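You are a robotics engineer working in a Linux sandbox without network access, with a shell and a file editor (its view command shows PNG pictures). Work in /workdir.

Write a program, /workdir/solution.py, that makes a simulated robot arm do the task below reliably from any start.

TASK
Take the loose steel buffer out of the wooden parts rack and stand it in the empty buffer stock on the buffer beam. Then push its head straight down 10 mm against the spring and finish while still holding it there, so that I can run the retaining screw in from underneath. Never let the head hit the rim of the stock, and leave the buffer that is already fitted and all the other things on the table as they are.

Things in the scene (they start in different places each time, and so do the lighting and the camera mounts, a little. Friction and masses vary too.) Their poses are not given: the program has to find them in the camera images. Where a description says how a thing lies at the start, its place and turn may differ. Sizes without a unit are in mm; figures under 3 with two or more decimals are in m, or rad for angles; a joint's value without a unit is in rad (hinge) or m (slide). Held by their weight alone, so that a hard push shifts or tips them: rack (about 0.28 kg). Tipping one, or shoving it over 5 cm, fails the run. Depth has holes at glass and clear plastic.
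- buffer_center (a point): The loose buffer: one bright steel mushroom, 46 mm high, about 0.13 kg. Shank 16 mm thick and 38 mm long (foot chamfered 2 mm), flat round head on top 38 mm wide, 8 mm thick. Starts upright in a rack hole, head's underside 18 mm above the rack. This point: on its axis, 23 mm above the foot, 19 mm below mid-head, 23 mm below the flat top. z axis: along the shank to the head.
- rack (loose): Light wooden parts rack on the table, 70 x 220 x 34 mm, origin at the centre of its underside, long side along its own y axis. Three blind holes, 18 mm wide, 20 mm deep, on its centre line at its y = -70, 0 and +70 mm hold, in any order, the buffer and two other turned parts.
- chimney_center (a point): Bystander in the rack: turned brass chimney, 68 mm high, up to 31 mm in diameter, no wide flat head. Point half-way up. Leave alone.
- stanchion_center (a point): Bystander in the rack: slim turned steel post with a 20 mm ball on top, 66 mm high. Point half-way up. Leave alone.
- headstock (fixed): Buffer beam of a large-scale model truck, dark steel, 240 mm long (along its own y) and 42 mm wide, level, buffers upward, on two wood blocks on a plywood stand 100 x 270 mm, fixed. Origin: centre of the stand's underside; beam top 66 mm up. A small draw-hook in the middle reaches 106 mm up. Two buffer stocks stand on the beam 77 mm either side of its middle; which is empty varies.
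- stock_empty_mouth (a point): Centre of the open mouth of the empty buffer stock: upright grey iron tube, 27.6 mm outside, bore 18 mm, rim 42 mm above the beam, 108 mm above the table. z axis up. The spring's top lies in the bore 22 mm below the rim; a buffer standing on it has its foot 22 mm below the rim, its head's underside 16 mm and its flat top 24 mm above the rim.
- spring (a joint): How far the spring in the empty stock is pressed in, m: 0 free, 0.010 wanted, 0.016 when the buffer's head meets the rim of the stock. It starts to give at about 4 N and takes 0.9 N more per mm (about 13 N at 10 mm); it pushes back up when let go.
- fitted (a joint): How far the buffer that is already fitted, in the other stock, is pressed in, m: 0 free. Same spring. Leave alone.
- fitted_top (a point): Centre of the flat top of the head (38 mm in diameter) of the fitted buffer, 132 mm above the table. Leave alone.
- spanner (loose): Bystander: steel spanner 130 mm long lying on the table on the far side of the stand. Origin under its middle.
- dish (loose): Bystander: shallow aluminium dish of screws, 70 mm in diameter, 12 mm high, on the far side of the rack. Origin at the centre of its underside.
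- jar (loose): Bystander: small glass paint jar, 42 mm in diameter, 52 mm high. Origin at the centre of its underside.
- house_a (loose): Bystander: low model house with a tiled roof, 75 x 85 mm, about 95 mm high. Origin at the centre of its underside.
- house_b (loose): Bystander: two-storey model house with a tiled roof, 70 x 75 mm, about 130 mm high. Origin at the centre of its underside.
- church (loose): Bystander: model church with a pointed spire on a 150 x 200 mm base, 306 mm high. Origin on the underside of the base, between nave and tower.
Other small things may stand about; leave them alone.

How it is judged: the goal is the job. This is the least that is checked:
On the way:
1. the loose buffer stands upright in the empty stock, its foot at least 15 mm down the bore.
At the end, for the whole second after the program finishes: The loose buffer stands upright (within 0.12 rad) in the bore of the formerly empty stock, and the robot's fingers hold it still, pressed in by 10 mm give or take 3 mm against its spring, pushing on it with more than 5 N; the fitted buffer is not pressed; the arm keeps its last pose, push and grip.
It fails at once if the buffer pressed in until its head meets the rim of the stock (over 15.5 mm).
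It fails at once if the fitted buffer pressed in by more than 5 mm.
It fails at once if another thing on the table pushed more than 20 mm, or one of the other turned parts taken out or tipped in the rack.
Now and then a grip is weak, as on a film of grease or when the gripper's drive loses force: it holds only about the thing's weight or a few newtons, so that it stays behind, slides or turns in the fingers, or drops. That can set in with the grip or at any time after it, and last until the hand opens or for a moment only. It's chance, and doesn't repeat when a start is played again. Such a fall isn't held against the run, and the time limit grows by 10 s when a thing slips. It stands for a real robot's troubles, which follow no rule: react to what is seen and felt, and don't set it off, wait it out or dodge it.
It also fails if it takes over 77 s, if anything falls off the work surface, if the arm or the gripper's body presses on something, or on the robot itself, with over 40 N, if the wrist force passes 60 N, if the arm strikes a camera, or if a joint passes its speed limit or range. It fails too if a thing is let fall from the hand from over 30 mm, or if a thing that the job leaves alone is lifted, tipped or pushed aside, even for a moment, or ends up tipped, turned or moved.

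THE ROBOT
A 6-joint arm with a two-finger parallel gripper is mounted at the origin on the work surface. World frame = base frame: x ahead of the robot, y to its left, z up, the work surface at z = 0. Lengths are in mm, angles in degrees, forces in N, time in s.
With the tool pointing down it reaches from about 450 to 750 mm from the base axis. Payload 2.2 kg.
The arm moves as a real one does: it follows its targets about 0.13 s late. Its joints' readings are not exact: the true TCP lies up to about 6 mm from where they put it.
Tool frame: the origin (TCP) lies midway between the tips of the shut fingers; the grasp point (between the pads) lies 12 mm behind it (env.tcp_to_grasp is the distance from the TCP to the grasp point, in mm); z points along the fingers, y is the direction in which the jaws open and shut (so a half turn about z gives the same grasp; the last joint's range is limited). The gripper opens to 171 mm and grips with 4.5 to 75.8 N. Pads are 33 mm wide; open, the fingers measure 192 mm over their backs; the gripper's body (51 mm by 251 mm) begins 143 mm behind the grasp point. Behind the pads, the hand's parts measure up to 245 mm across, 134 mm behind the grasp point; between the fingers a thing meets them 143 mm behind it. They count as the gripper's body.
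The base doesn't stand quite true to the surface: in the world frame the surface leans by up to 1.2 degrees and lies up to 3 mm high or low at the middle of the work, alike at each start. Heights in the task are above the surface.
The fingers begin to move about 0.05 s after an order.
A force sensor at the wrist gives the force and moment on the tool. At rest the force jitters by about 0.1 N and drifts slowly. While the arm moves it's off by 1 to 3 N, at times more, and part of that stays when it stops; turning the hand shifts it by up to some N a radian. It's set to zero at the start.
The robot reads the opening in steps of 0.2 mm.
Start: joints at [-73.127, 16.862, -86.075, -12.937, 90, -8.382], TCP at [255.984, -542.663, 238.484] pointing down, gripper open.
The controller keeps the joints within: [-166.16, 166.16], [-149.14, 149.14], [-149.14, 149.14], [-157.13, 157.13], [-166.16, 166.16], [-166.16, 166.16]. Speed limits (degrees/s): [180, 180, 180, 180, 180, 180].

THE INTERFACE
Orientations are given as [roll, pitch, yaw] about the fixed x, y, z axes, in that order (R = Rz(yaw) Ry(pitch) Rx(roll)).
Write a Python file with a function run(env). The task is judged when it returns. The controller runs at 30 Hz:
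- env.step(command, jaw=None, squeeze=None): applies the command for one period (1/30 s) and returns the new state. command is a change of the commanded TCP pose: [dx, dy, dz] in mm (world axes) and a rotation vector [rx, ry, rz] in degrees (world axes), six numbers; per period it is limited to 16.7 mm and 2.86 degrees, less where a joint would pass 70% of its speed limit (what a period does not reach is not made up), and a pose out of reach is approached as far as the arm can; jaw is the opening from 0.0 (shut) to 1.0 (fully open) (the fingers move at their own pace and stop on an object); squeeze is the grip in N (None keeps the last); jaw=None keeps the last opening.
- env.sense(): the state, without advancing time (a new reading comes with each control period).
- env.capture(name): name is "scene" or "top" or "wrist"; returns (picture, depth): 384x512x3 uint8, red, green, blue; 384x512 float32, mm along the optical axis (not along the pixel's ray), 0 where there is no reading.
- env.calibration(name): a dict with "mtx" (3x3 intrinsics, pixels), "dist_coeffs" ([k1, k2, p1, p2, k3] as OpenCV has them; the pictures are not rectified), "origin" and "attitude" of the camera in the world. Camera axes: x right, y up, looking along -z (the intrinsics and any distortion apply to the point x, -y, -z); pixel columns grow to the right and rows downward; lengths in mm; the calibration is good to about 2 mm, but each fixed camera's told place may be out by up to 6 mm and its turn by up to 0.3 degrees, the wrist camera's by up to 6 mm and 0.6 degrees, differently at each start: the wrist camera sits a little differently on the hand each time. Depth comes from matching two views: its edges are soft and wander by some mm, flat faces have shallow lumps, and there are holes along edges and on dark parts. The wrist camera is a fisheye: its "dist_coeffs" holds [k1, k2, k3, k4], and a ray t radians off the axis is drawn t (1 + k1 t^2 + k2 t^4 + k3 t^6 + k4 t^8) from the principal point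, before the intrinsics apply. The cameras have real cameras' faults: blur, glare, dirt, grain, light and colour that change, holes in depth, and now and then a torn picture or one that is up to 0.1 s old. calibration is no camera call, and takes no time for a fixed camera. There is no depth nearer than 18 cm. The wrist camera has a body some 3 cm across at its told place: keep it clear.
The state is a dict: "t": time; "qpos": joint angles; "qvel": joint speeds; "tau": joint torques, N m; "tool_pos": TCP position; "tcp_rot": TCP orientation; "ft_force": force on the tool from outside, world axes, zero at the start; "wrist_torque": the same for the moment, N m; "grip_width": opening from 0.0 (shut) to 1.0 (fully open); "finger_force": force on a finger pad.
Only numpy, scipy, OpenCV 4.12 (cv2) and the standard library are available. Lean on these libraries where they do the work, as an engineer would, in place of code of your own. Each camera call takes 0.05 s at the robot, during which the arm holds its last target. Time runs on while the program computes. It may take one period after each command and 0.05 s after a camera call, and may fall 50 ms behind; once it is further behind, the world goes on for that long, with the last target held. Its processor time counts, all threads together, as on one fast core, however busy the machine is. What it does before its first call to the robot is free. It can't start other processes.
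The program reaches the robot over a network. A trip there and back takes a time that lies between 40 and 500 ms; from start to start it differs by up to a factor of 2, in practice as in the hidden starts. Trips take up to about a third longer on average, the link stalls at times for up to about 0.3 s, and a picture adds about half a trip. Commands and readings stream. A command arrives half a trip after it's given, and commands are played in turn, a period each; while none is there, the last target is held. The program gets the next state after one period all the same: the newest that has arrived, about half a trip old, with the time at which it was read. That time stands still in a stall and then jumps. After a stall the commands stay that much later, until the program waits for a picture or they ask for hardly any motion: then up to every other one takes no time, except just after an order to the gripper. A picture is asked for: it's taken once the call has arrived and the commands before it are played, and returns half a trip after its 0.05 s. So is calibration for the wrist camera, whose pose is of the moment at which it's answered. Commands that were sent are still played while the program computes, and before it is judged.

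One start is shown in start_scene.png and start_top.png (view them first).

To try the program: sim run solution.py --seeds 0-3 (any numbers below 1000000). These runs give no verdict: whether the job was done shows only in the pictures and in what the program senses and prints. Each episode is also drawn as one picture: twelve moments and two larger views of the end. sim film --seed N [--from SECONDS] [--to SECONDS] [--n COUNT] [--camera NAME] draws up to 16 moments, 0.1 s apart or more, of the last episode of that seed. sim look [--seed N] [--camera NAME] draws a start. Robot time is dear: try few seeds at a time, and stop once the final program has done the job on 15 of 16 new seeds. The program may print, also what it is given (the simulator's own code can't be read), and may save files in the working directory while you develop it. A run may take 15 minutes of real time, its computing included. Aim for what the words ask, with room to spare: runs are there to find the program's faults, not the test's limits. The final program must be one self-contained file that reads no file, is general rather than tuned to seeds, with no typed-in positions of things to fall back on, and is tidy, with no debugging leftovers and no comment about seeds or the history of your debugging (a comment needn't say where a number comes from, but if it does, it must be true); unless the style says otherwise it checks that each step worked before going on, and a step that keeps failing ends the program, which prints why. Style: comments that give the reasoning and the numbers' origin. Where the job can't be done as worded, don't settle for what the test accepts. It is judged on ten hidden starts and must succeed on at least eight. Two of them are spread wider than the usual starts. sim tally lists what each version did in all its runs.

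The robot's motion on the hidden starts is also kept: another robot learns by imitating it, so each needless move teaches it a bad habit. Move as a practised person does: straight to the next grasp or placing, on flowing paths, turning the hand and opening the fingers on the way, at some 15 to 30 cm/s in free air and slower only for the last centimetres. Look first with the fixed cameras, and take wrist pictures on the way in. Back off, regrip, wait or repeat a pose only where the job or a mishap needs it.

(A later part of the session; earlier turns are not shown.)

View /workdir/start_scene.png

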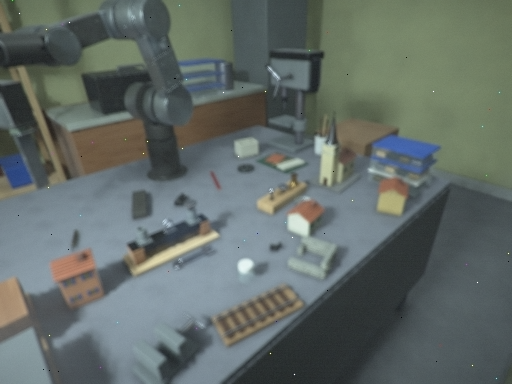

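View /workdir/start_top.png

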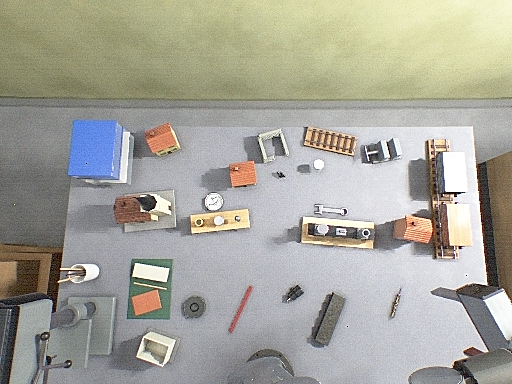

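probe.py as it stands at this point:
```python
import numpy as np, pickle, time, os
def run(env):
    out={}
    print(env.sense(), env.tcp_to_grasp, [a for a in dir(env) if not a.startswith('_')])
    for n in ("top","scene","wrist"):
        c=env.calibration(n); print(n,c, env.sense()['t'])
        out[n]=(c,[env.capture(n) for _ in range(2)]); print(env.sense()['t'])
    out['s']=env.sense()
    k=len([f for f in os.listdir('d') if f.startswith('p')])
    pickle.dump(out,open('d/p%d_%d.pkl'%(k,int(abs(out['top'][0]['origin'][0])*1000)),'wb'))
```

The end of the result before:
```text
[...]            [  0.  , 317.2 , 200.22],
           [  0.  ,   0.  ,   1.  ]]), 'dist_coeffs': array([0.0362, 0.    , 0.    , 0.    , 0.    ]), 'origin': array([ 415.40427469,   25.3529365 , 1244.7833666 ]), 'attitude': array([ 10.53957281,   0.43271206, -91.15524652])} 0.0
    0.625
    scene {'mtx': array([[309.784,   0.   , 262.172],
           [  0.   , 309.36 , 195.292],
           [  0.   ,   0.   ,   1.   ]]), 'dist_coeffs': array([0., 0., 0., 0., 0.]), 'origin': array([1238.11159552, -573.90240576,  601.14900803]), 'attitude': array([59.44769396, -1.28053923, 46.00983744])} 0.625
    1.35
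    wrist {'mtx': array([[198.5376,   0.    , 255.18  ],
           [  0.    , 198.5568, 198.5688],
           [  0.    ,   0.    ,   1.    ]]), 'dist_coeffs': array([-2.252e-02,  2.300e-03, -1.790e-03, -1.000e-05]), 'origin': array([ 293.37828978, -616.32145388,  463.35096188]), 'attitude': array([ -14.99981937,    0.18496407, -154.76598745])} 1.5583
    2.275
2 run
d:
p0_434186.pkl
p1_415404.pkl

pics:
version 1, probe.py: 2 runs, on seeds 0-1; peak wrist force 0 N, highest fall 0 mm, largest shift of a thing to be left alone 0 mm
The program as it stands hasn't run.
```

```bash
cd /workdir; cat > v.py <<'E'
import pickle,cv2,numpy as np,glob
from scipy.spatial.transform import Rotation as Ro
def cloud(c,d):
    v,u=np.mgrid[:384,:512]
    p=cv2.undistortPoints(np.stack([u,v],-1).reshape(-1,1,2).astype(np.float32),c['mtx'],c['dist_coeffs']).reshape(384,512,2)
    r=np.dstack([p[...,0],-p[...,1],-np.ones((384,512))])*d[...,None]
    return r@Ro.from_euler('xyz',c['attitude'],degrees=True).as_matrix().T+c['origin']
rows=[]
for f in sorted(glob.glob('d/p*.pkl')):
    o=pickle.load(open(f,'rb'))
    c,fr=o['top']; im,d=fr[0]
    P=cloud(c,d)
    h=cv2.applyColorMap(np.clip((P[...,2]+10)*255/160,0,255).astype(np.uint8),cv2.COLORMAP_TURBO); h[d==0]=0
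    a=np.hstack([im[150:290,130:430,::-1],h[150:290,130:430]])
    rows.append(cv2.resize(a,None,fx=3,fy=3,interpolation=cv2.INTER_NEAREST))
    cv2.imwrite('d/w.png',cv2.resize(o['wrist'][1][0][0][...,::-1],None,fx=2,fy=2))
    s=o['s'];R=Ro.from_euler('xyz',s['tcp_rot'],degrees=True);c=o['wrist'][0]
    print(R.inv().apply(c['origin']-s['tool_pos']),(R.inv()*Ro.from_euler('xyz',c['attitude'],degrees=True)).as_euler('xyz',degrees=True), s['tool_pos'],s['tcp_rot'])
cv2.imwrite('d/t.png',np.vstack(rows))
E
python3 v.py
```

View /workdir/d/t.png

View /workdir/d/w.png

```text
[  83.36113744   -2.1215821  -237.67057644] [1.66325024e+02 2.22048007e-02 9.00308786e+01] [ 254.31755799 -536.52516134  227.66191605] [-179.79191995    1.3247991   -64.73058163]
[  83.36038867   -2.12400362 -237.67800525] [1.66325509e+02 2.23966565e-02 9.00314365e+01] [ 254.31640215 -536.52530598  227.6582728 ] [-179.79186252    1.32520788  -64.7302635 ]
```

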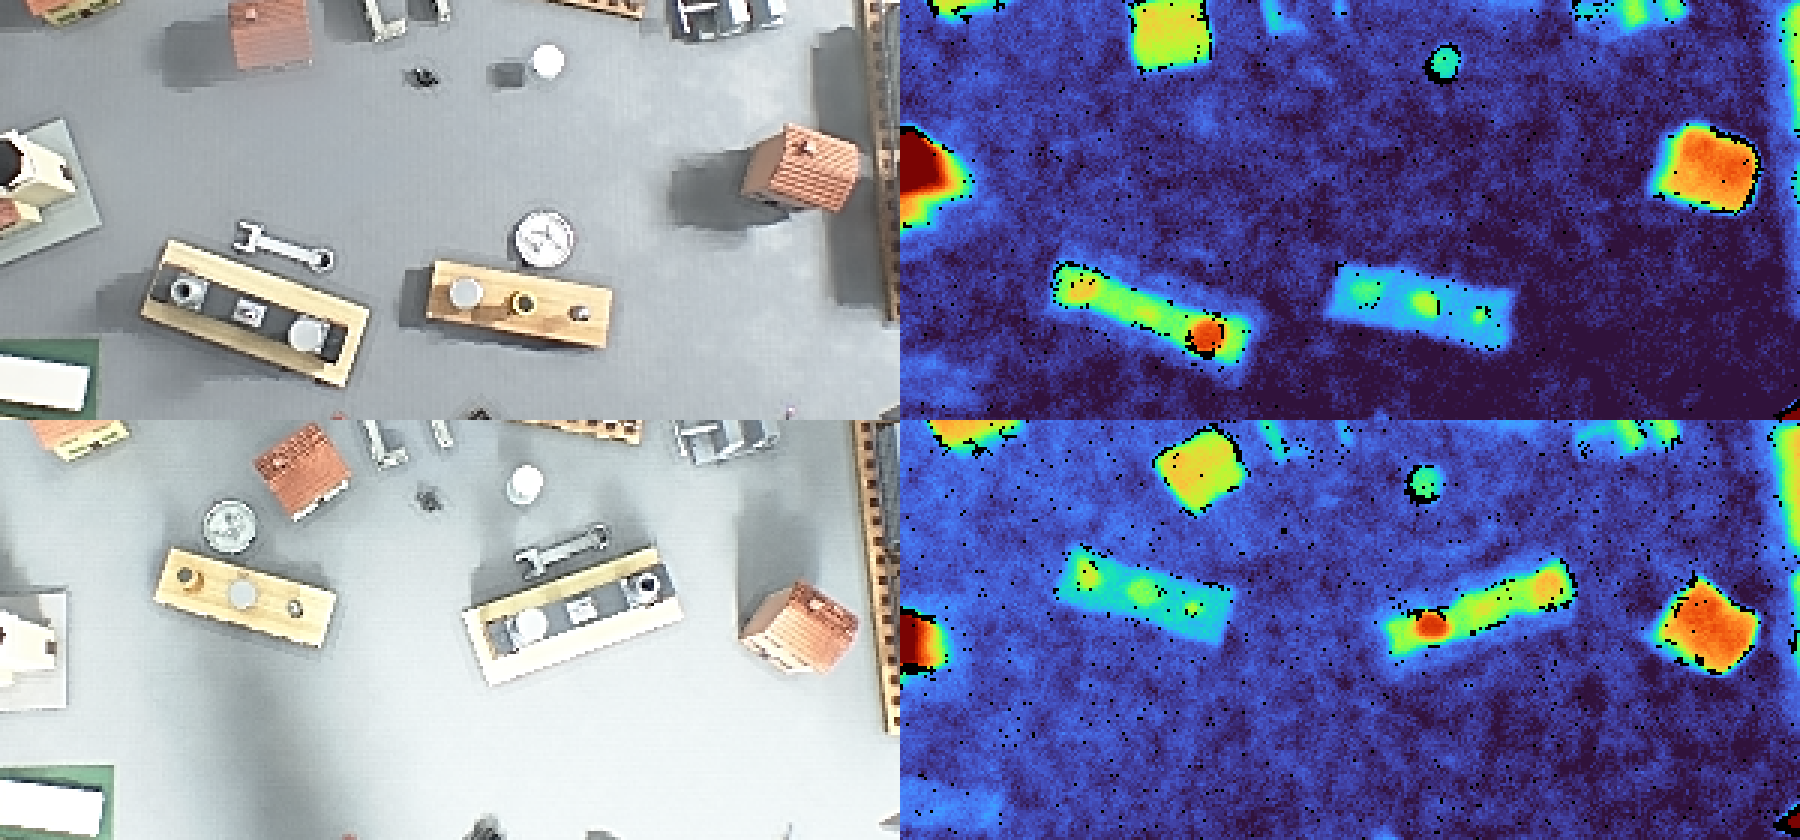

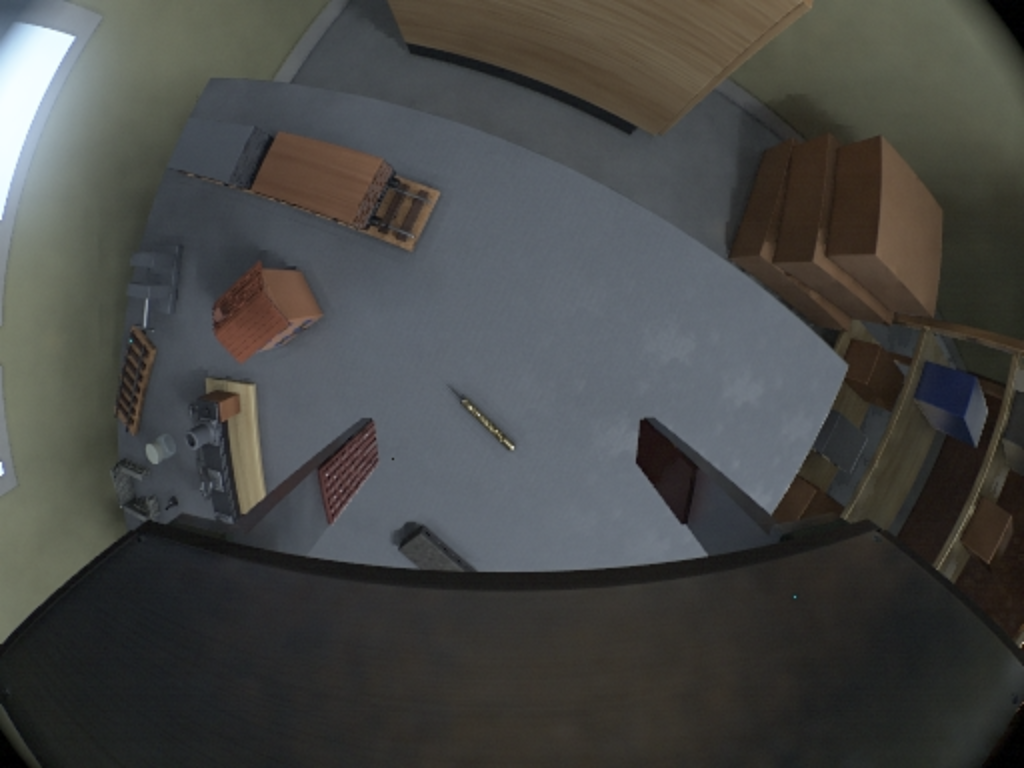

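```bash
cd /workdir; cat > probe.py <<'E'
import numpy as np, pickle, time, os
def run(env):
    out={}
    for n in ("top","wrist"):
        c=env.calibration(n)
        out[n]=(c,[env.capture(n)])
    out['s']=env.sense()
    k=len([f for f in os.listdir('d') if f.startswith('p')])
    pickle.dump(out,open('d/p%02d_%d.pkl'%(k,int(abs(out['top'][0]['origin'][0])*1000)),'wb'))
    print(k,int(abs(out['top'][0]['origin'][0])*1000))
E
mv d/p0_434186.pkl d/p00_434186.pkl; mv d/p1_415404.pkl d/p01_415404.pkl
sim run probe.py --seeds 2-13 | grep -v peaks; ls d pics
cat > v2.py <<'E'
import pickle,cv2,numpy as np,glob
T=[];W=[]
for f in sorted(glob.glob('d/p*.pkl')):
    o=pickle.load(open(f,'rb'))
    T.append(o['top'][1][0][0][110:310,60:500,::-1])
    im=o['wrist'][1][0][0][...,::-1]
    W.append(cv2.resize(np.hstack([im[195:275,140:205],im[195:275,305:370]]),None,fx=3.5,fy=3.5,interpolation=cv2.INTER_CUBIC))
def grid(L,n):
    L=L+[L[0]*0]*(-len(L)%n); return np.vstack([np.hstack(L[i:i+n]) for i in range(0,len(L),n)])
cv2.imwrite('d/t.png',grid(T,4));cv2.imwrite('d/w.png',grid(W,4))
E
python3 v2.py
```

View /workdir/d/t.png

View /workdir/d/w.png

```text
seed 2: ran (2.14 s)
  printed:
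    2 426545
seed 3: ran (2.32 s)
  printed:
    4 440648
seed 4: ran (2.4 s)
  printed:
    3 417933
seed 5: ran (2.35 s)
  printed:
    5 427355
seed 6: ran (2.28 s)
  printed:
    8 454184
seed 7: ran (2.24 s)
  printed:
    7 414809
seed 8: ran (2.02 s)
  printed:
    6 446780
seed 9: ran (2.43 s)
  printed:
    9 426584
seed 10: ran (2.24 s)
  printed:
    10 453013
seed 11: ran (2.18 s)
  printed:
    11 423075
seed 12: ran (2.07 s)
  printed:
    12 434919
seed 13: ran (2.43 s)
  printed:
    13 451243
12 run
d:
p00_434186.pkl
p01_415404.pkl
p02_426545.pkl
p03_417933.pkl
p04_440648.pkl
p05_427355.pkl
p06_446780.pkl
p07_414809.pkl
p08_454184.pkl
p09_426584.pkl
p10_453013.pkl
p11_423075.pkl
p12_434919.pkl
p13_451243.pkl
t.png
w.png

pics:
```

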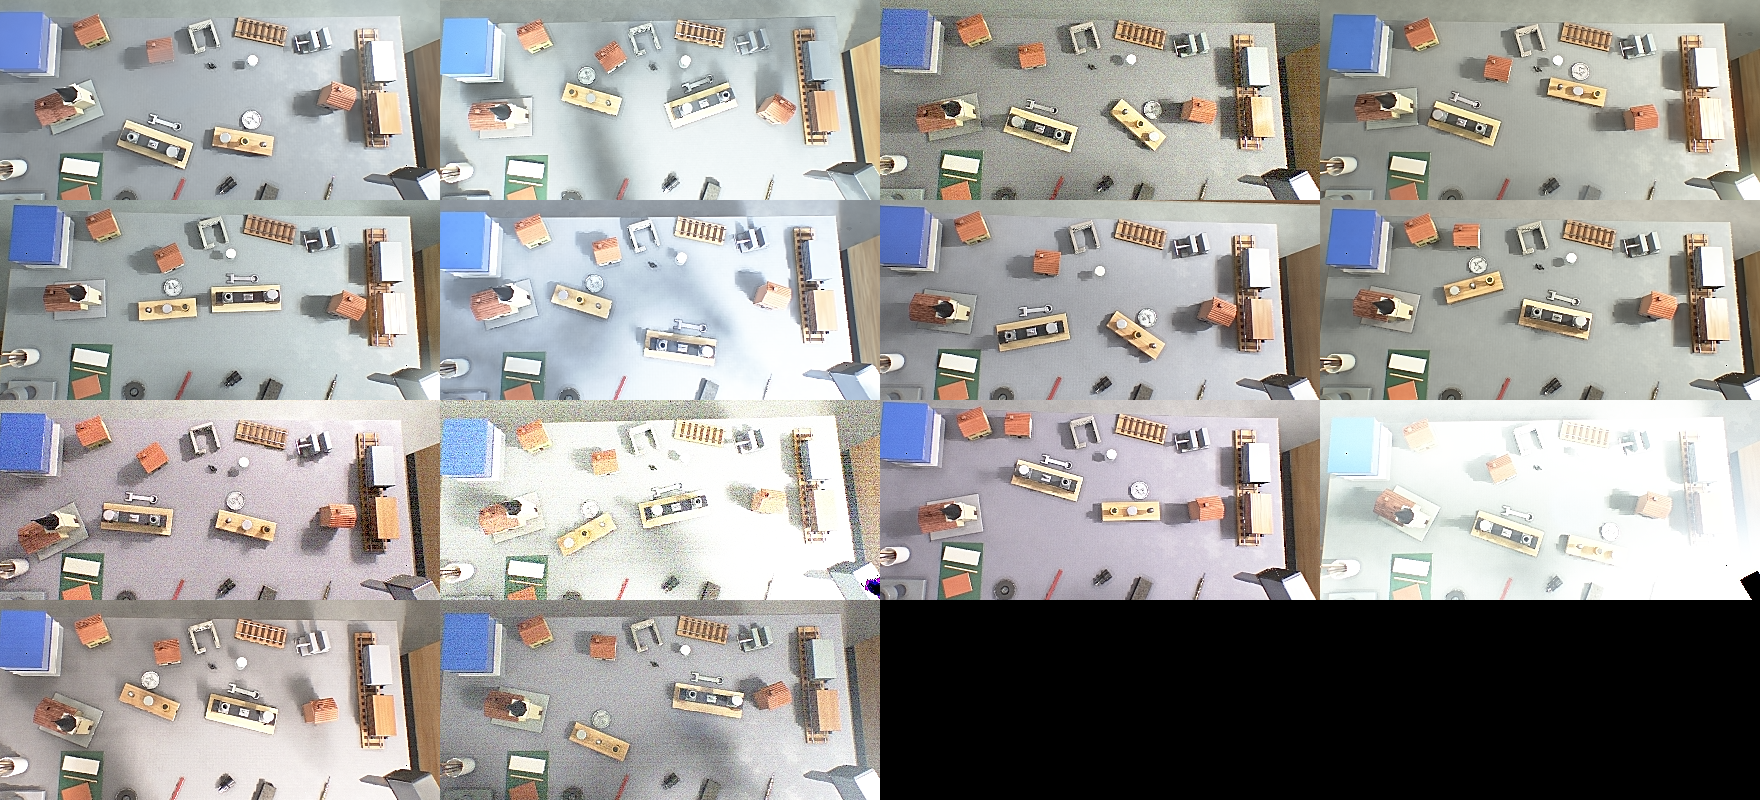

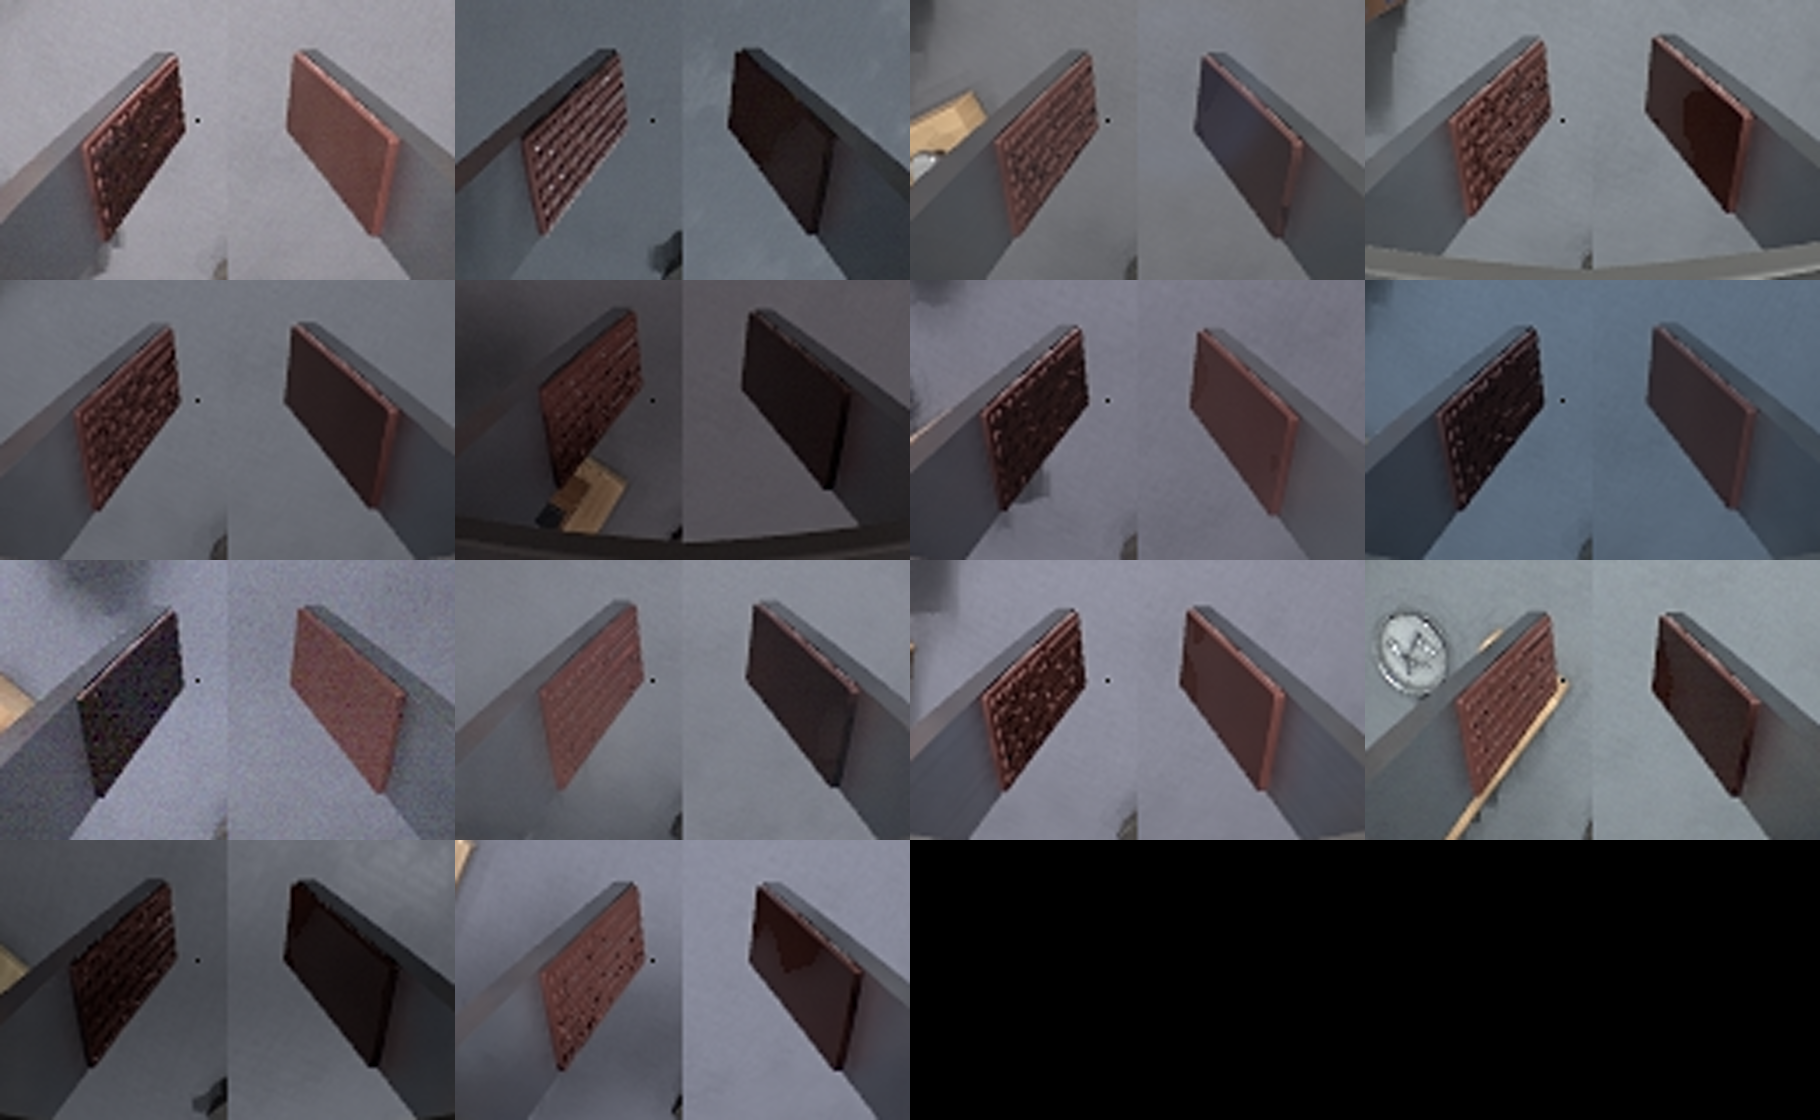

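```bash
cd /workdir; cat > top.py <<'E'
import cv2, numpy as np
from scipy import ndimage, optimize
from scipy.spatial.transform import Rotation
FLIP=np.diag([1.,-1,-1])
def rot(a): return Rotation.from_euler('xyz',a,degrees=True).as_matrix()
def cloud(cal,depth):
    v,u=np.nonzero(depth>0)
    p=cv2.undistortPoints(np.c_[u,v].astype(np.float32)[:,None],cal['mtx'],cal['dist_coeffs'])[:,0]
    r=np.c_[p,np.ones(len(p))]*depth[v,u,None]
    return r@(rot(cal['attitude'])@FLIP).T+cal['origin']
def plane(P):
    m=(P[:,0]>250)&(P[:,0]<800)&(abs(P[:,1])<500)
    Q=P[m][::3];A=np.c_[Q[:,:2],np.ones(len(Q))];c=np.zeros(3)
    for tol in (25,12,7,6):
        k=abs(A@c-Q[:,2])<tol; c=np.linalg.lstsq(A[k],Q[k,2],rcond=None)[0]
    return c
X0,Y0,CELL,NX,NY=250,-560,4.,150,280
def hmap(P,c):
    h=P[:,2]-P[:,:2]@c[:2]-c[2]
    i=np.rint((P[:,0]-X0)/CELL).astype(int);j=np.rint((P[:,1]-Y0)/CELL).astype(int)
    k=(i>=0)&(i<NX)&(j>=0)&(j<NY)
    H=np.full((NX,NY),-np.inf,np.float32);np.maximum.at(H,(i[k],j[k]),h[k])
    idx=ndimage.distance_transform_edt(np.isinf(H),return_distances=False,return_indices=True)
    return H[tuple(idx)]
if __name__=='__main__':
    import pickle,glob
    L=[]
    for f in sorted(glob.glob('d/p*.pkl')):
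        o=pickle.load(open(f,'rb'));cal,fr=o['top'];P=cloud(cal,fr[0][1]);c=plane(P);H=hmap(P,c)
        print(np.degrees(c[:2]).round(2),(c@[600,0,1]).round(1))
        L.append(cv2.resize(cv2.applyColorMap(np.clip((H[::-1,::-1]+10)*255/150,0,255).astype(np.uint8),cv2.COLORMAP_TURBO),None,fx=2,fy=2,interpolation=cv2.INTER_NEAREST))
    L+= [L[0]*0]
    cv2.imwrite('d/t.png',np.vstack([np.hstack(L[i:i+3]) for i in range(0,15,3)]))
E
python3 top.py
```

View /workdir/d/t.png

```text
[0.87 0.4 ] -3.9
[0.83 0.51] 1.6
[1.06 0.34] 2.6
[1.01 0.39] -12.0
[0.99 0.09] 7.7
[0.88 0.35] -10.6
[0.94 0.25] -1.2
[1.25 0.23] -5.6
[1.04 0.27] -4.8
[1.02 0.25] -8.4
[0.94 0.55] -10.5
[0.74 0.21] 2.3
[1.08 0.4 ] -10.8
[1.36 0.46] -1.6
```

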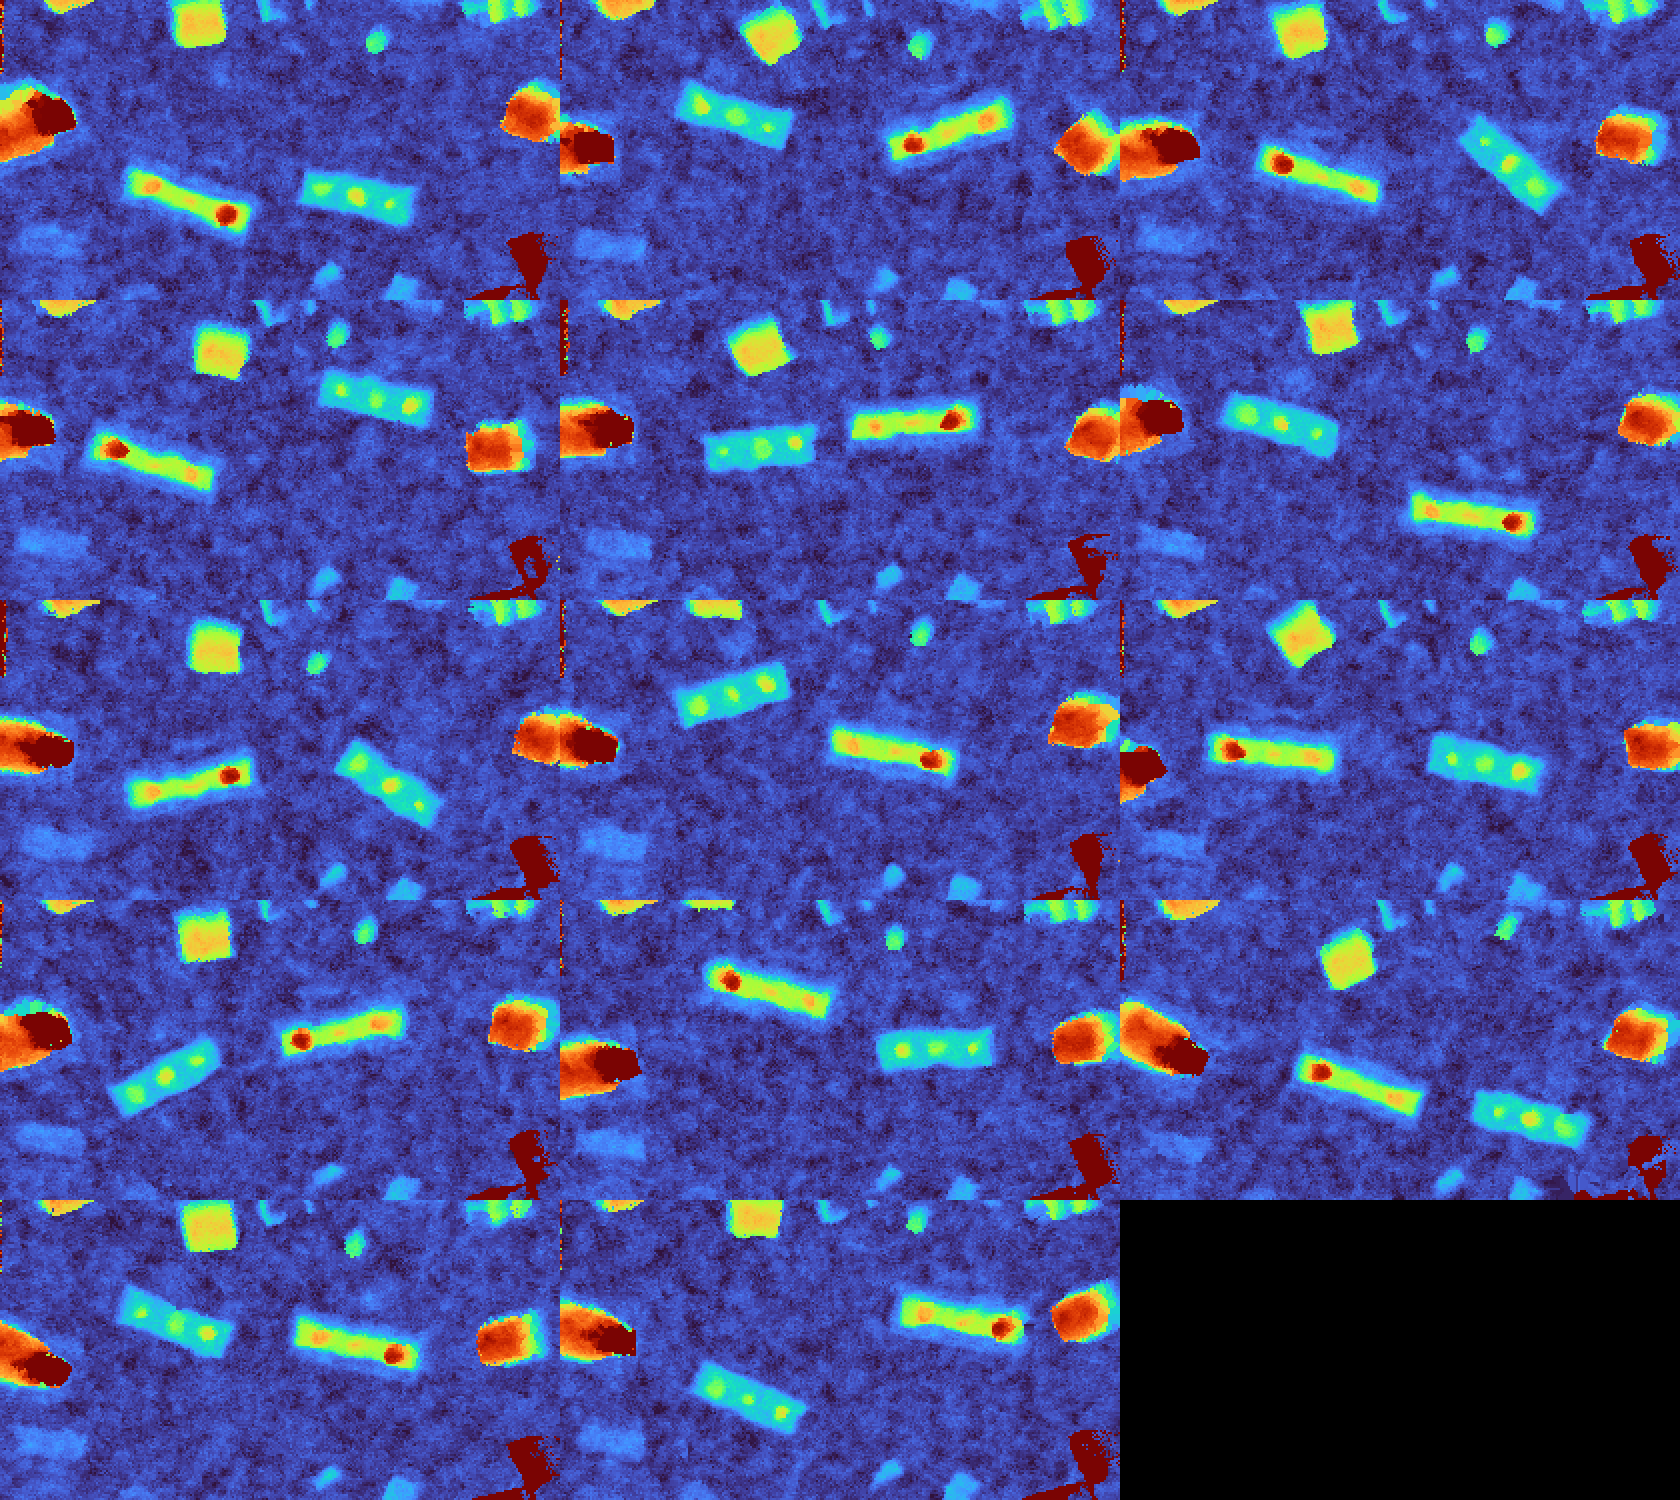

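```bash
cd /workdir; cat > top2.py <<'E'
from top import *
import time
def box(u,v,a,b): return ndimage_soft(np.minimum(a-abs(u),b-abs(v)))
def ndimage_soft(d): return np.clip(0.5+d/12,0,1)
def disc(u,v,r): return ndimage_soft(r-np.hypot(u,v))
def rack_model(u,v):
    return 34*box(u,v,112,37)+sum(26*disc(u-s,v,15) for s in(-70,0,70))
def beam_model(u,v):
    return 12*box(u,v,135,50)+56*box(u,v,122,24)+18*disc(u,v,15)+sum(42*disc(u-s,v,18) for s in(-77,77))
def match(H,model,a,b):
    Hs=cv2.resize(H,None,fx=.5,fy=.5,interpolation=cv2.INTER_AREA)
    n=int(np.hypot(a,b)/8)+1
    gx,gy=np.mgrid[-n:n+1,-n:n+1]*8.
    Hp=cv2.copyMakeBorder(Hs,n,n,n,n,cv2.BORDER_CONSTANT,value=0)
    best=(np.inf,)
    for ang in np.radians(np.arange(0,180,10)):
        u,v=gx*np.cos(ang)+gy*np.sin(ang),gy*np.cos(ang)-gx*np.sin(ang)
        m=((abs(u)<a)&(abs(v)<b)).astype(np.float32)
        e=cv2.matchTemplate(Hp,model(u,v).astype(np.float32),cv2.TM_SQDIFF,mask=m)/m.sum()
        i,j=np.unravel_index(e.argmin(),e.shape)
        if e[i,j]<best[0]: best=(e[i,j],X0+2+8*i,Y0+2+8*j,ang)
    u,v=np.mgrid[-a:a+1:4.,-b:b+1:4.].reshape(2,-1);want=model(u,v)
    def res(p):
        c,s=np.cos(p[2]),np.sin(p[2])
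        return ndimage.map_coordinates(H,[(p[0]+u*c-v*s-X0)/CELL,(p[1]+u*s+v*c-Y0)/CELL],order=1,mode='nearest',output=float)-want
    r=optimize.least_squares(res,best[1:],loss='soft_l1',f_scale=8,x_scale=[1,1,.01],max_nfev=15)
    return r.x,np.sqrt(np.mean(r.fun**2))
if __name__=='__main__':
    import pickle,glob
    L=[]
    for f in sorted(glob.glob('d/p*.pkl')):
        o=pickle.load(open(f,'rb'));cal,fr=o['top'];t=time.process_time();P=cloud(cal,fr[0][1]);c=plane(P);H=hmap(P,c)
        r,er=match(H,rack_model,126,52);b,eb=match(H,beam_model,140,56);t=time.process_time()-t
        im=fr[0][0].astype(np.float32)
        def proj(Q):
            Q=(Q-cal['origin'])@(rot(cal['attitude'])@FLIP)
            return cv2.projectPoints(Q,np.zeros(3),np.zeros(3),cal['mtx'],cal['dist_coeffs'])[0][:,0]
        g=np.mgrid[-16:17:2.,-16:17:2.].reshape(2,-1).T;g=g[np.hypot(*g.T)<=16]
        out=[];vis=cv2.resize(fr[0][0][...,::-1],None,fx=3,fy=3,interpolation=cv2.INTER_CUBIC)
        def hh(q): return ndimage.map_coordinates(H,((q-[X0,Y0])/CELL).T,order=1)
        for s in(-70,0,70):
            xy=r[:2]+s*np.array([np.cos(r[2]),np.sin(r[2])]);q=xy+g
            px=proj(np.c_[q,q@c[:2]+c[2]+60]);col=cv2.remap(im,px[None].astype(np.float32),None,cv2.INTER_LINEAR)[0]
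            out.append((round(float(np.mean(col[:,0]-col[:,2]))),round(float(col.mean(1).std())),round(float(hh(q).mean())),round(float(hh(q).max()))))
            cv2.circle(vis,tuple(np.rint(px.mean(0)*3+1).astype(int).tolist()),16,(0,0,255))
        st=[]
        for s in(-77,77):
            xy=b[:2]+s*np.array([np.cos(b[2]),np.sin(b[2])]);q=xy+g;st.append(round(float(hh(q).mean())))
            px=proj(np.c_[q,q@c[:2]+c[2]+108]);cv2.circle(vis,tuple(np.rint(px.mean(0)*3+1).astype(int).tolist()),16,(0,0,255))
        print(f[2:5],r.round(1),round(er,1),b.round(1),round(eb,1),out,st,round(t,2))
        L.append(vis[510:840,420:1230])
    cv2.imwrite('d/t.png',np.vstack([np.hstack(L[i:i+2]) for i in range(0,14,2)]))
E
python3 top2.py
```

View /workdir/d/t.png

```text
p00 [ 455.  -156.9    1.4] 6.5 [446.2 179.9   1.2] 10.3 [(42, 50, 50, 75), (49, 62, 73, 83), (0, 11, 55, 63)] [125, 91] 0.5
p01 [616.2 209.2   1.3] 6.3 [ 584.5 -221.2    1.9] 8.5 [(40, 38, 48, 69), (7, 11, 57, 63), (56, 44, 67, 80)] [94, 120] 0.5
p02 [ 518.7 -222.2    0.8] 6.7 [497.3 158.3   1.3] 10.5 [(9, 8, 58, 64), (59, 69, 67, 83), (44, 64, 43, 66)] [85, 127] 0.47
p03 [ 651.5 -194.4    1.4] 5.9 [523.9 251.4   1.3] 10.4 [(71, 54, 71, 81), (17, 15, 54, 66), (62, 52, 55, 75)] [83, 125] 0.5
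p04 [551.7 156.3   1.7] 6.8 [ 602.2 -148.8    1.6] 9.8 [(61, 49, 65, 84), (8, 16, 56, 62), (46, 55, 45, 66)] [126, 86] 0.48
p05 [600.7 234.9   1.3] 6.5 [ 416.3 -147.5    1.4] 9.3 [(30, 36, 48, 69), (37, 63, 68, 85), (-12, 11, 58, 65)] [124, 83] 0.46
p06 [ 478.1 -222.     1. ] 7.1 [480.1 176.    1.8] 10.1 [(49, 59, 49, 73), (69, 59, 71, 85), (4, 10, 57, 68)] [125, 87] 0.47
p07 [658.5 212.7   1.9] 6.4 [ 544.7 -107.9    1.4] 9.2 [(61, 66, 70, 84), (56, 46, 57, 73), (27, 21, 61, 69)] [122, 84] 0.46
p08 [ 518.6 -173.5    1.4] 6.7 [541.2 252.2   1.5] 9.2 [(70, 54, 74, 85), (15, 10, 57, 64), (58, 54, 51, 71)] [86, 123] 0.46
p09 [493.5 225.    2.1] 6.3 [ 585.  -124.9    1.8] 9.5 [(43, 22, 54, 70), (64, 59, 68, 80), (10, 5, 56, 61)] [92, 121] 0.46
p10 [ 550.3 -195.7    1.6] 6.0 [665.8 139.8   1.3] 9.6 [(36, 59, 52, 76), (5, 9, 56, 67), (54, 62, 65, 82)] [81, 124] 0.46
p11 [ 409.1 -262.9    1.3] 7.0 [478.   79.8   1.2] 9.8 [(0, 0, 55, 62), (18, 14, 72, 83), (21, 23, 48, 73)] [84, 124] 0.46
p12 [601.2 208.4   1.2] 6.2 [ 557.2 -155.8    1.4] 8.7 [(76, 55, 66, 81), (25, 19, 55, 63), (61, 35, 51, 73)] [120, 89] 0.47
p13 [450.2 180.6   1.2] 5.5 [ 607.6 -246.7    1.4] 11.1 [(59, 45, 62, 83), (59, 34, 50, 68), (18, 13, 54, 64)] [123, 89] 0.46
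```

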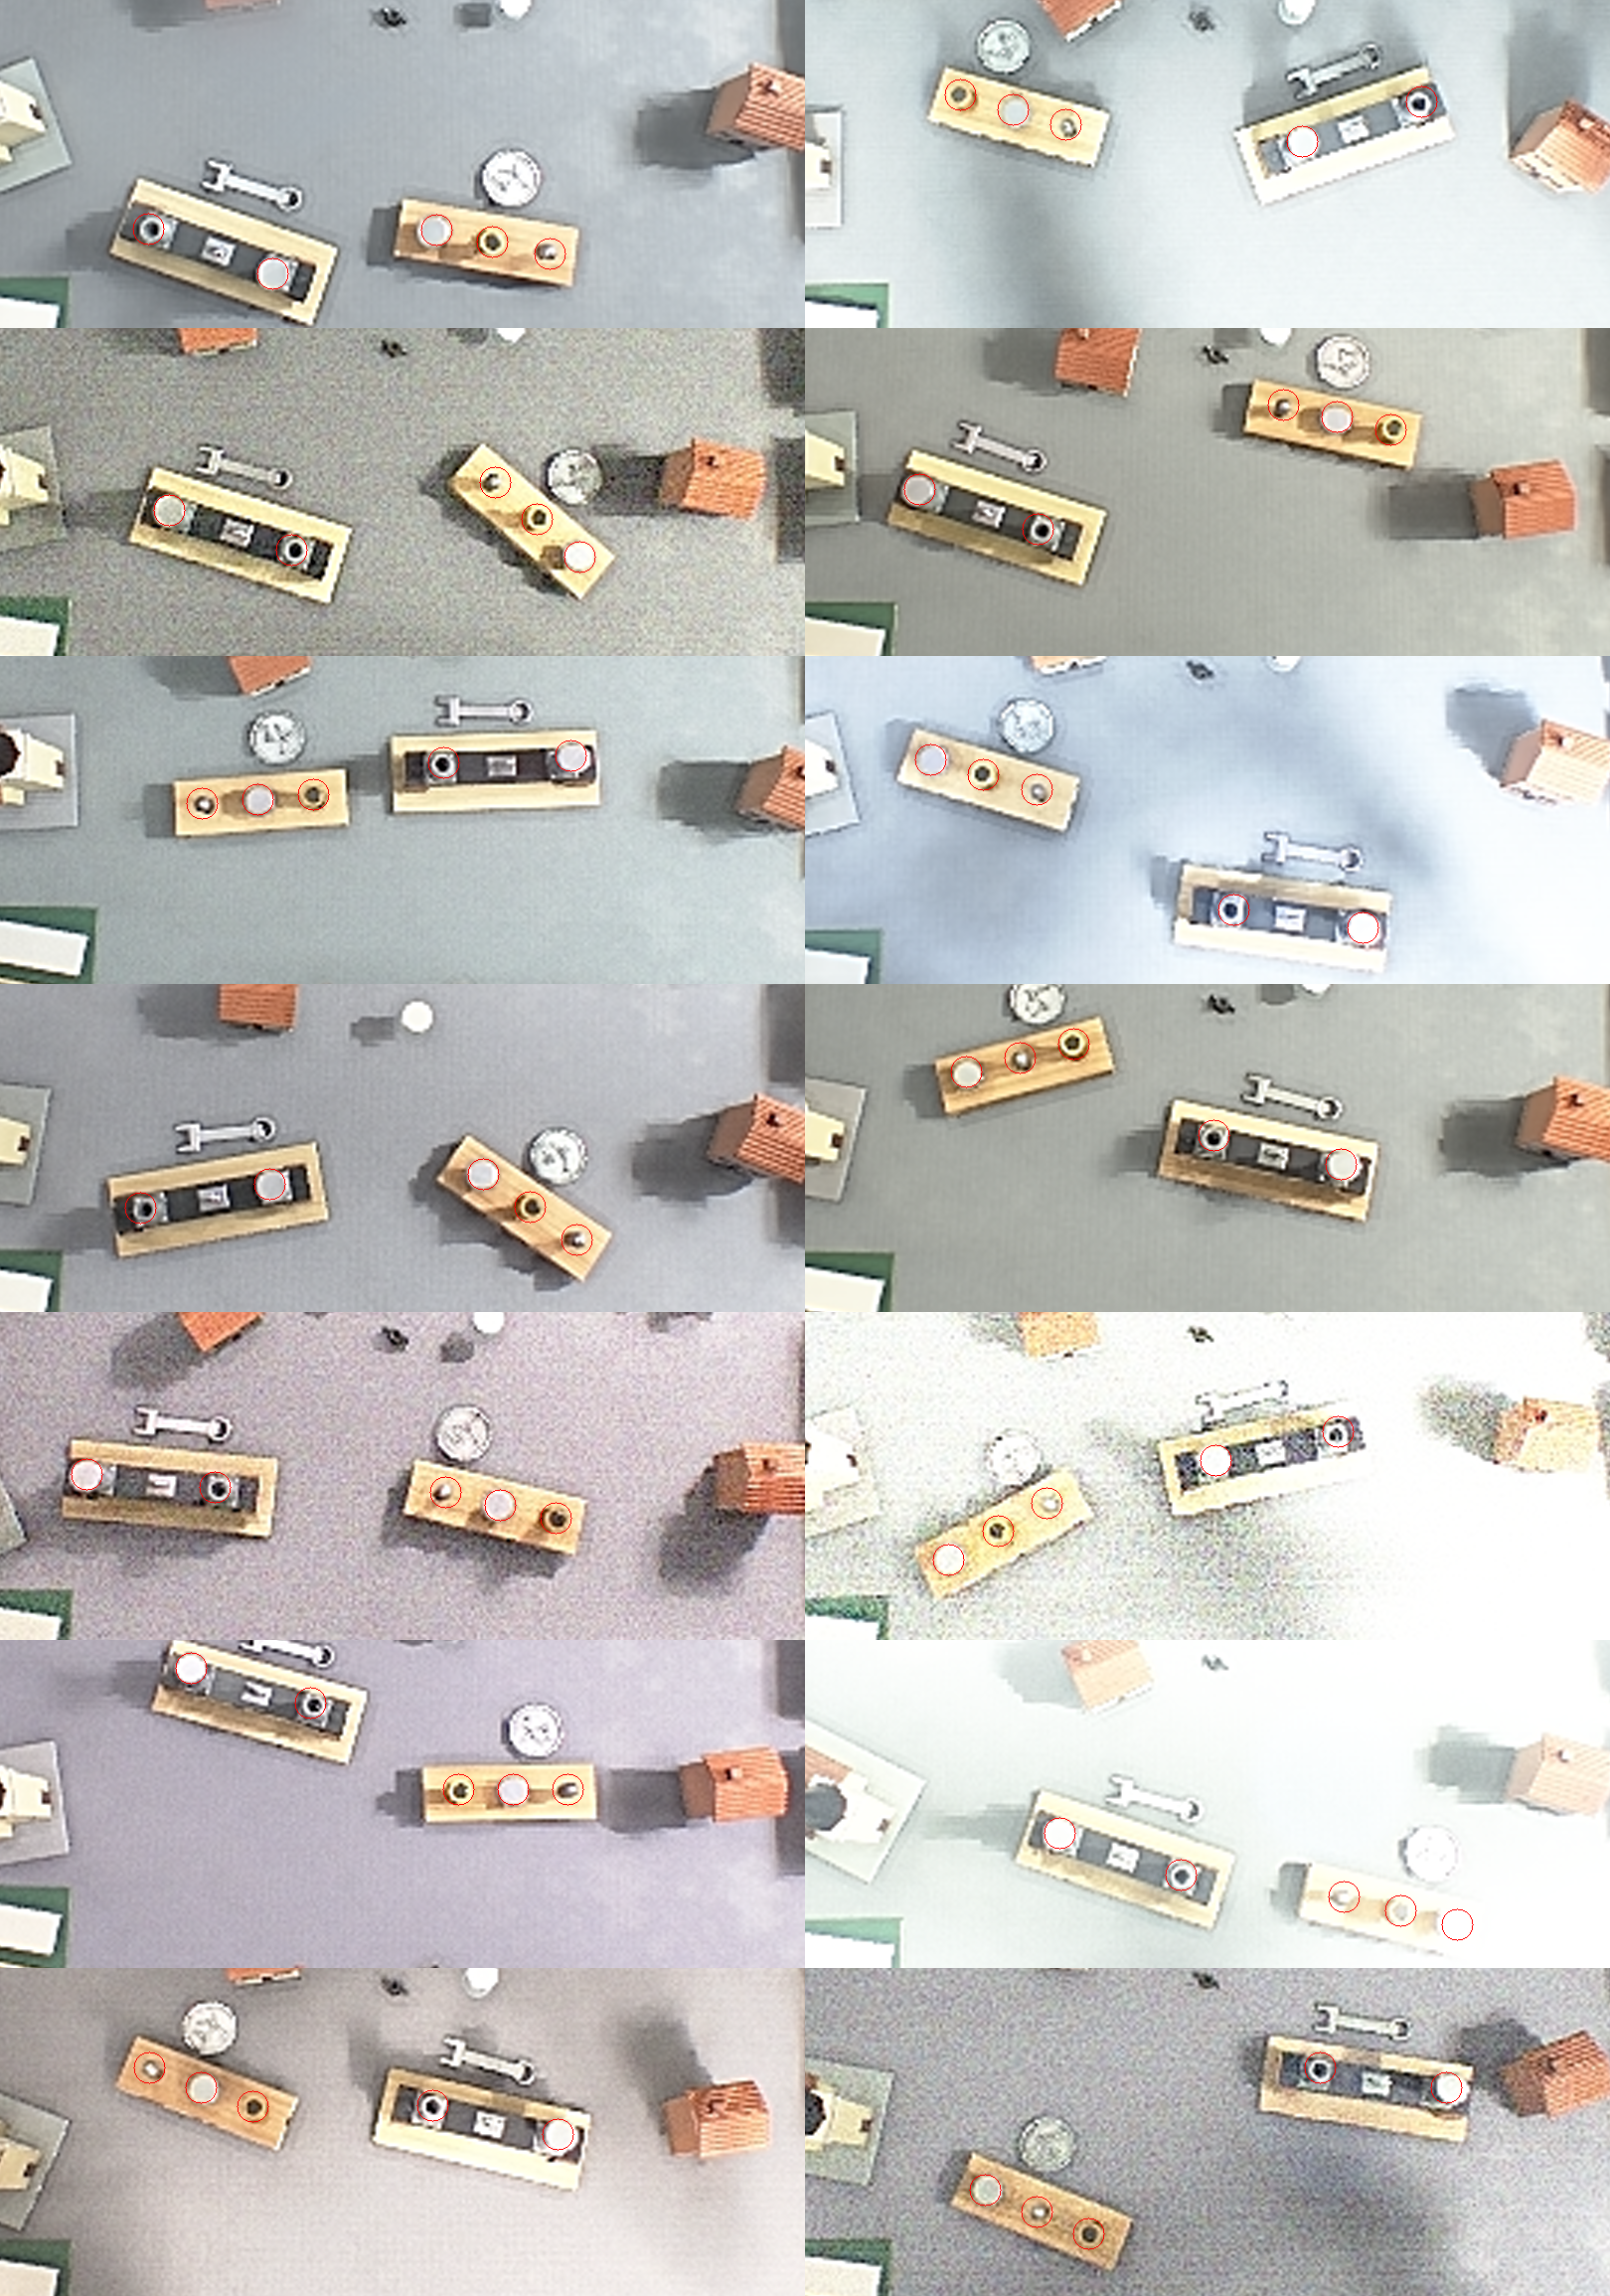

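```bash
cd /workdir; python3 - <<'E'
a=open('top.py').read().split("if __name__")[0]; b=open('top2.py').read().split("if __name__")[0].replace('from top import *','')
open('probe.py','w').write(a+b+'''
import pickle
def run(env):
    out={'pics':[],'log':[]}
    cal=env.calibration('top');im,d=env.capture('top');im=im.astype(np.float32)
    P=cloud(cal,d);c=plane(P);H=hmap(P,c)
    r,er=match(H,rack_model,126,52);b,eb=match(H,beam_model,140,56)
    g=np.mgrid[-16:17:2.,-16:17:2.].reshape(2,-1).T;g=g[np.hypot(*g.T)<=16]
    def hh(q): return ndimage.map_coordinates(H,((q-[X0,Y0])/CELL).T,order=1)
    def proj(Q):
        Q=(Q-cal['origin'])@(rot(cal['attitude'])@FLIP)
        return cv2.projectPoints(Q,np.zeros(3),np.zeros(3),cal['mtx'],cal['dist_coeffs'])[0][:,0]
    sc=[]
    for s in(-70,0,70):
        xy=r[:2]+s*np.array([np.cos(r[2]),np.sin(r[2])]);q=xy+g
        px=proj(np.c_[q,q@c[:2]+c[2]+60]);col=cv2.remap(im,px[None].astype(np.float32),None,cv2.INTER_LINEAR)[0]
        sc.append((np.mean(col[:,0]-col[:,2])+col.mean(1).std(),xy))
    buf=min(sc,key=lambda a:a[0])[1]
    st=min((b[:2]+s*np.array([np.cos(b[2]),np.sin(b[2])]) for s in(-77,77)),key=lambda xy:hh(xy+g).mean())
    out.update(buf=buf,st=st,c=c)
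    cmd=env.sense()['tool_pos'].copy()
    def step(dv,jaw=None):
        nonlocal cmd
        s=env.step(np.r_[dv,0,0,0],jaw=jaw);cmd=cmd+dv;out['log'].append((cmd.copy(),s))
    def go(p,jaw=None):
        cy=lambda p:np.array([np.hypot(*p[:2]),np.arctan2(p[1],p[0]),p[2]])
        A,B=cy(cmd),cy(np.array(p));n=int(max(np.linalg.norm(cmd-p)/180,.7)*30)
        for k in range(1,n+1):
            t=k/n;q=A+(B-A)*(3*t*t-2*t**3);step(np.array([q[0]*np.cos(q[1]),q[0]*np.sin(q[1]),q[2]])-cmd,jaw)
    def pic(name):
        for k in range(20): step(np.zeros(3))
        f=env.capture('wrist');cw=env.calibration('wrist');s=env.sense()
        out['pics'].append((name,f,cw,s,cmd.copy()))
        R=Rotation.from_euler('xyz',s['tcp_rot'],degrees=True)
        print(name,(s['tool_pos']-cmd).round(2),s['tcp_rot'].round(2),R.inv().apply(cw['origin']-s['tool_pos']).round(2),(R.inv()*Rotation.from_euler('xyz',cw['attitude'],degrees=True)).as_euler('xyz',degrees=True).round(2),s['ft_force'].round(1),s['grip_width'])
    pic('start')
    go([*buf,200],.38);pic('b200')
    go([*buf,110]);pic('b110')
    go([*buf,200])
    go([*st,200]);pic('s200')
    go([*st,150]);pic('s150')
    pickle.dump(out,open('d/h_%d.pkl'%int(cal['origin'][0]*1000),'wb'))
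''')
E
sim run probe.py --seeds 0-1; ls d pics
```

```text
seed 0: ran (14.06 s)
  peaks (forces smoothed over 0.04 s; joint_speed as a share of its limit): {'wrist_N': 2.29, 'joint_speed': 0.24}
  printed:
    start [ 0.04 -0.07  0.12] [-179.79    1.33  -64.73] [  83.36   -2.12 -237.68] [1.6633e+02 2.0000e-02 9.0030e+01] [-0.1  0.2  0. ] 0.9995449772488626
    b200 [ 1.71 -6.26 10.97] [ 1.800e+02 -1.000e-02 -6.475e+01] [  83.36   -2.12 -237.68] [1.6633e+02 2.0000e-02 9.0030e+01] [-0.5 -0.4 -0.2] 0.3800665033251663
    b110 [ 1.77 -6.21 11.13] [-1.7999e+02 -2.0000e-02 -6.4740e+01] [  83.36   -2.12 -237.68] [1.6633e+02 2.0000e-02 9.0030e+01] [-0.4  0.4 -0.1] 0.3800665033251663
    s200 [ 1.72 -6.23 10.96] [-180.     -0.    -64.75] [  83.36   -2.12 -237.68] [1.6633e+02 2.0000e-02 9.0030e+01] [-0.1  0.1  0. ] 0.3800665033251663
    s150 [ 1.7  -6.21 10.92] [180.    -0.   -64.74] [  83.36   -2.12 -237.68] [1.6633e+02 2.0000e-02 9.0030e+01] [-0.1  0.1 -0.2] 0.3800665033251663
seed 1: ran (17.44 s)
  peaks (forces smoothed over 0.04 s; joint_speed as a share of its limit): {'wrist_N': 2.06, 'joint_speed': 0.18}
  printed:
    start [-0.01 -0.05  0.07] [-179.79    1.33  -64.73] [  83.36   -2.13 -237.69] [1.6633e+02 2.0000e-02 9.0030e+01] [-0.1  0.3  0.2] 0.9995449772488626
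    b200 [ 1.68 -6.26 10.92] [ 1.800e+02 -1.000e-02 -6.475e+01] [  83.36   -2.12 -237.68] [1.6633e+02 2.0000e-02 9.0030e+01] [0.4 0.1 0.1] 0.3800665033251663
    b110 [ 1.71 -6.18 10.94] [-179.99   -0.    -64.74] [  83.36   -2.12 -237.68] [1.6633e+02 2.0000e-02 9.0030e+01] [-0.1  0.1  0.3] 0.3800665033251663
    s200 [ 1.66 -6.18 10.85] [ 1.800e+02  1.000e-02 -6.474e+01] [  83.36   -2.12 -237.69] [1.6633e+02 2.0000e-02 9.0030e+01] [0.3 0.6 0.1] 0.3800665033251663
    s150 [ 1.68 -6.19 10.88] [-180.      0.    -64.74] [  83.36   -2.13 -237.69] [1.6633e+02 2.0000e-02 9.0030e+01] [-0.2  0.2 -0.3] 0.3800665033251663
seed 0 drawn, picture: /workdir/pics/film_16_0.png
seed 1 drawn, picture: /workdir/pics/film_16_1.png
2 run
d:
h_415404.pkl
h_434186.pkl
p00_434186.pkl
p01_415404.pkl
p02_426545.pkl
p03_417933.pkl
p04_440648.pkl
p05_427355.pkl
p06_446780.pkl
p07_414809.pkl
p08_454184.pkl
p09_426584.pkl
p10_453013.pkl
p11_423075.pkl
p12_434919.pkl
p13_451243.pkl
t.png
w.png

pics:
film_16_0.png
film_16_1.png
```

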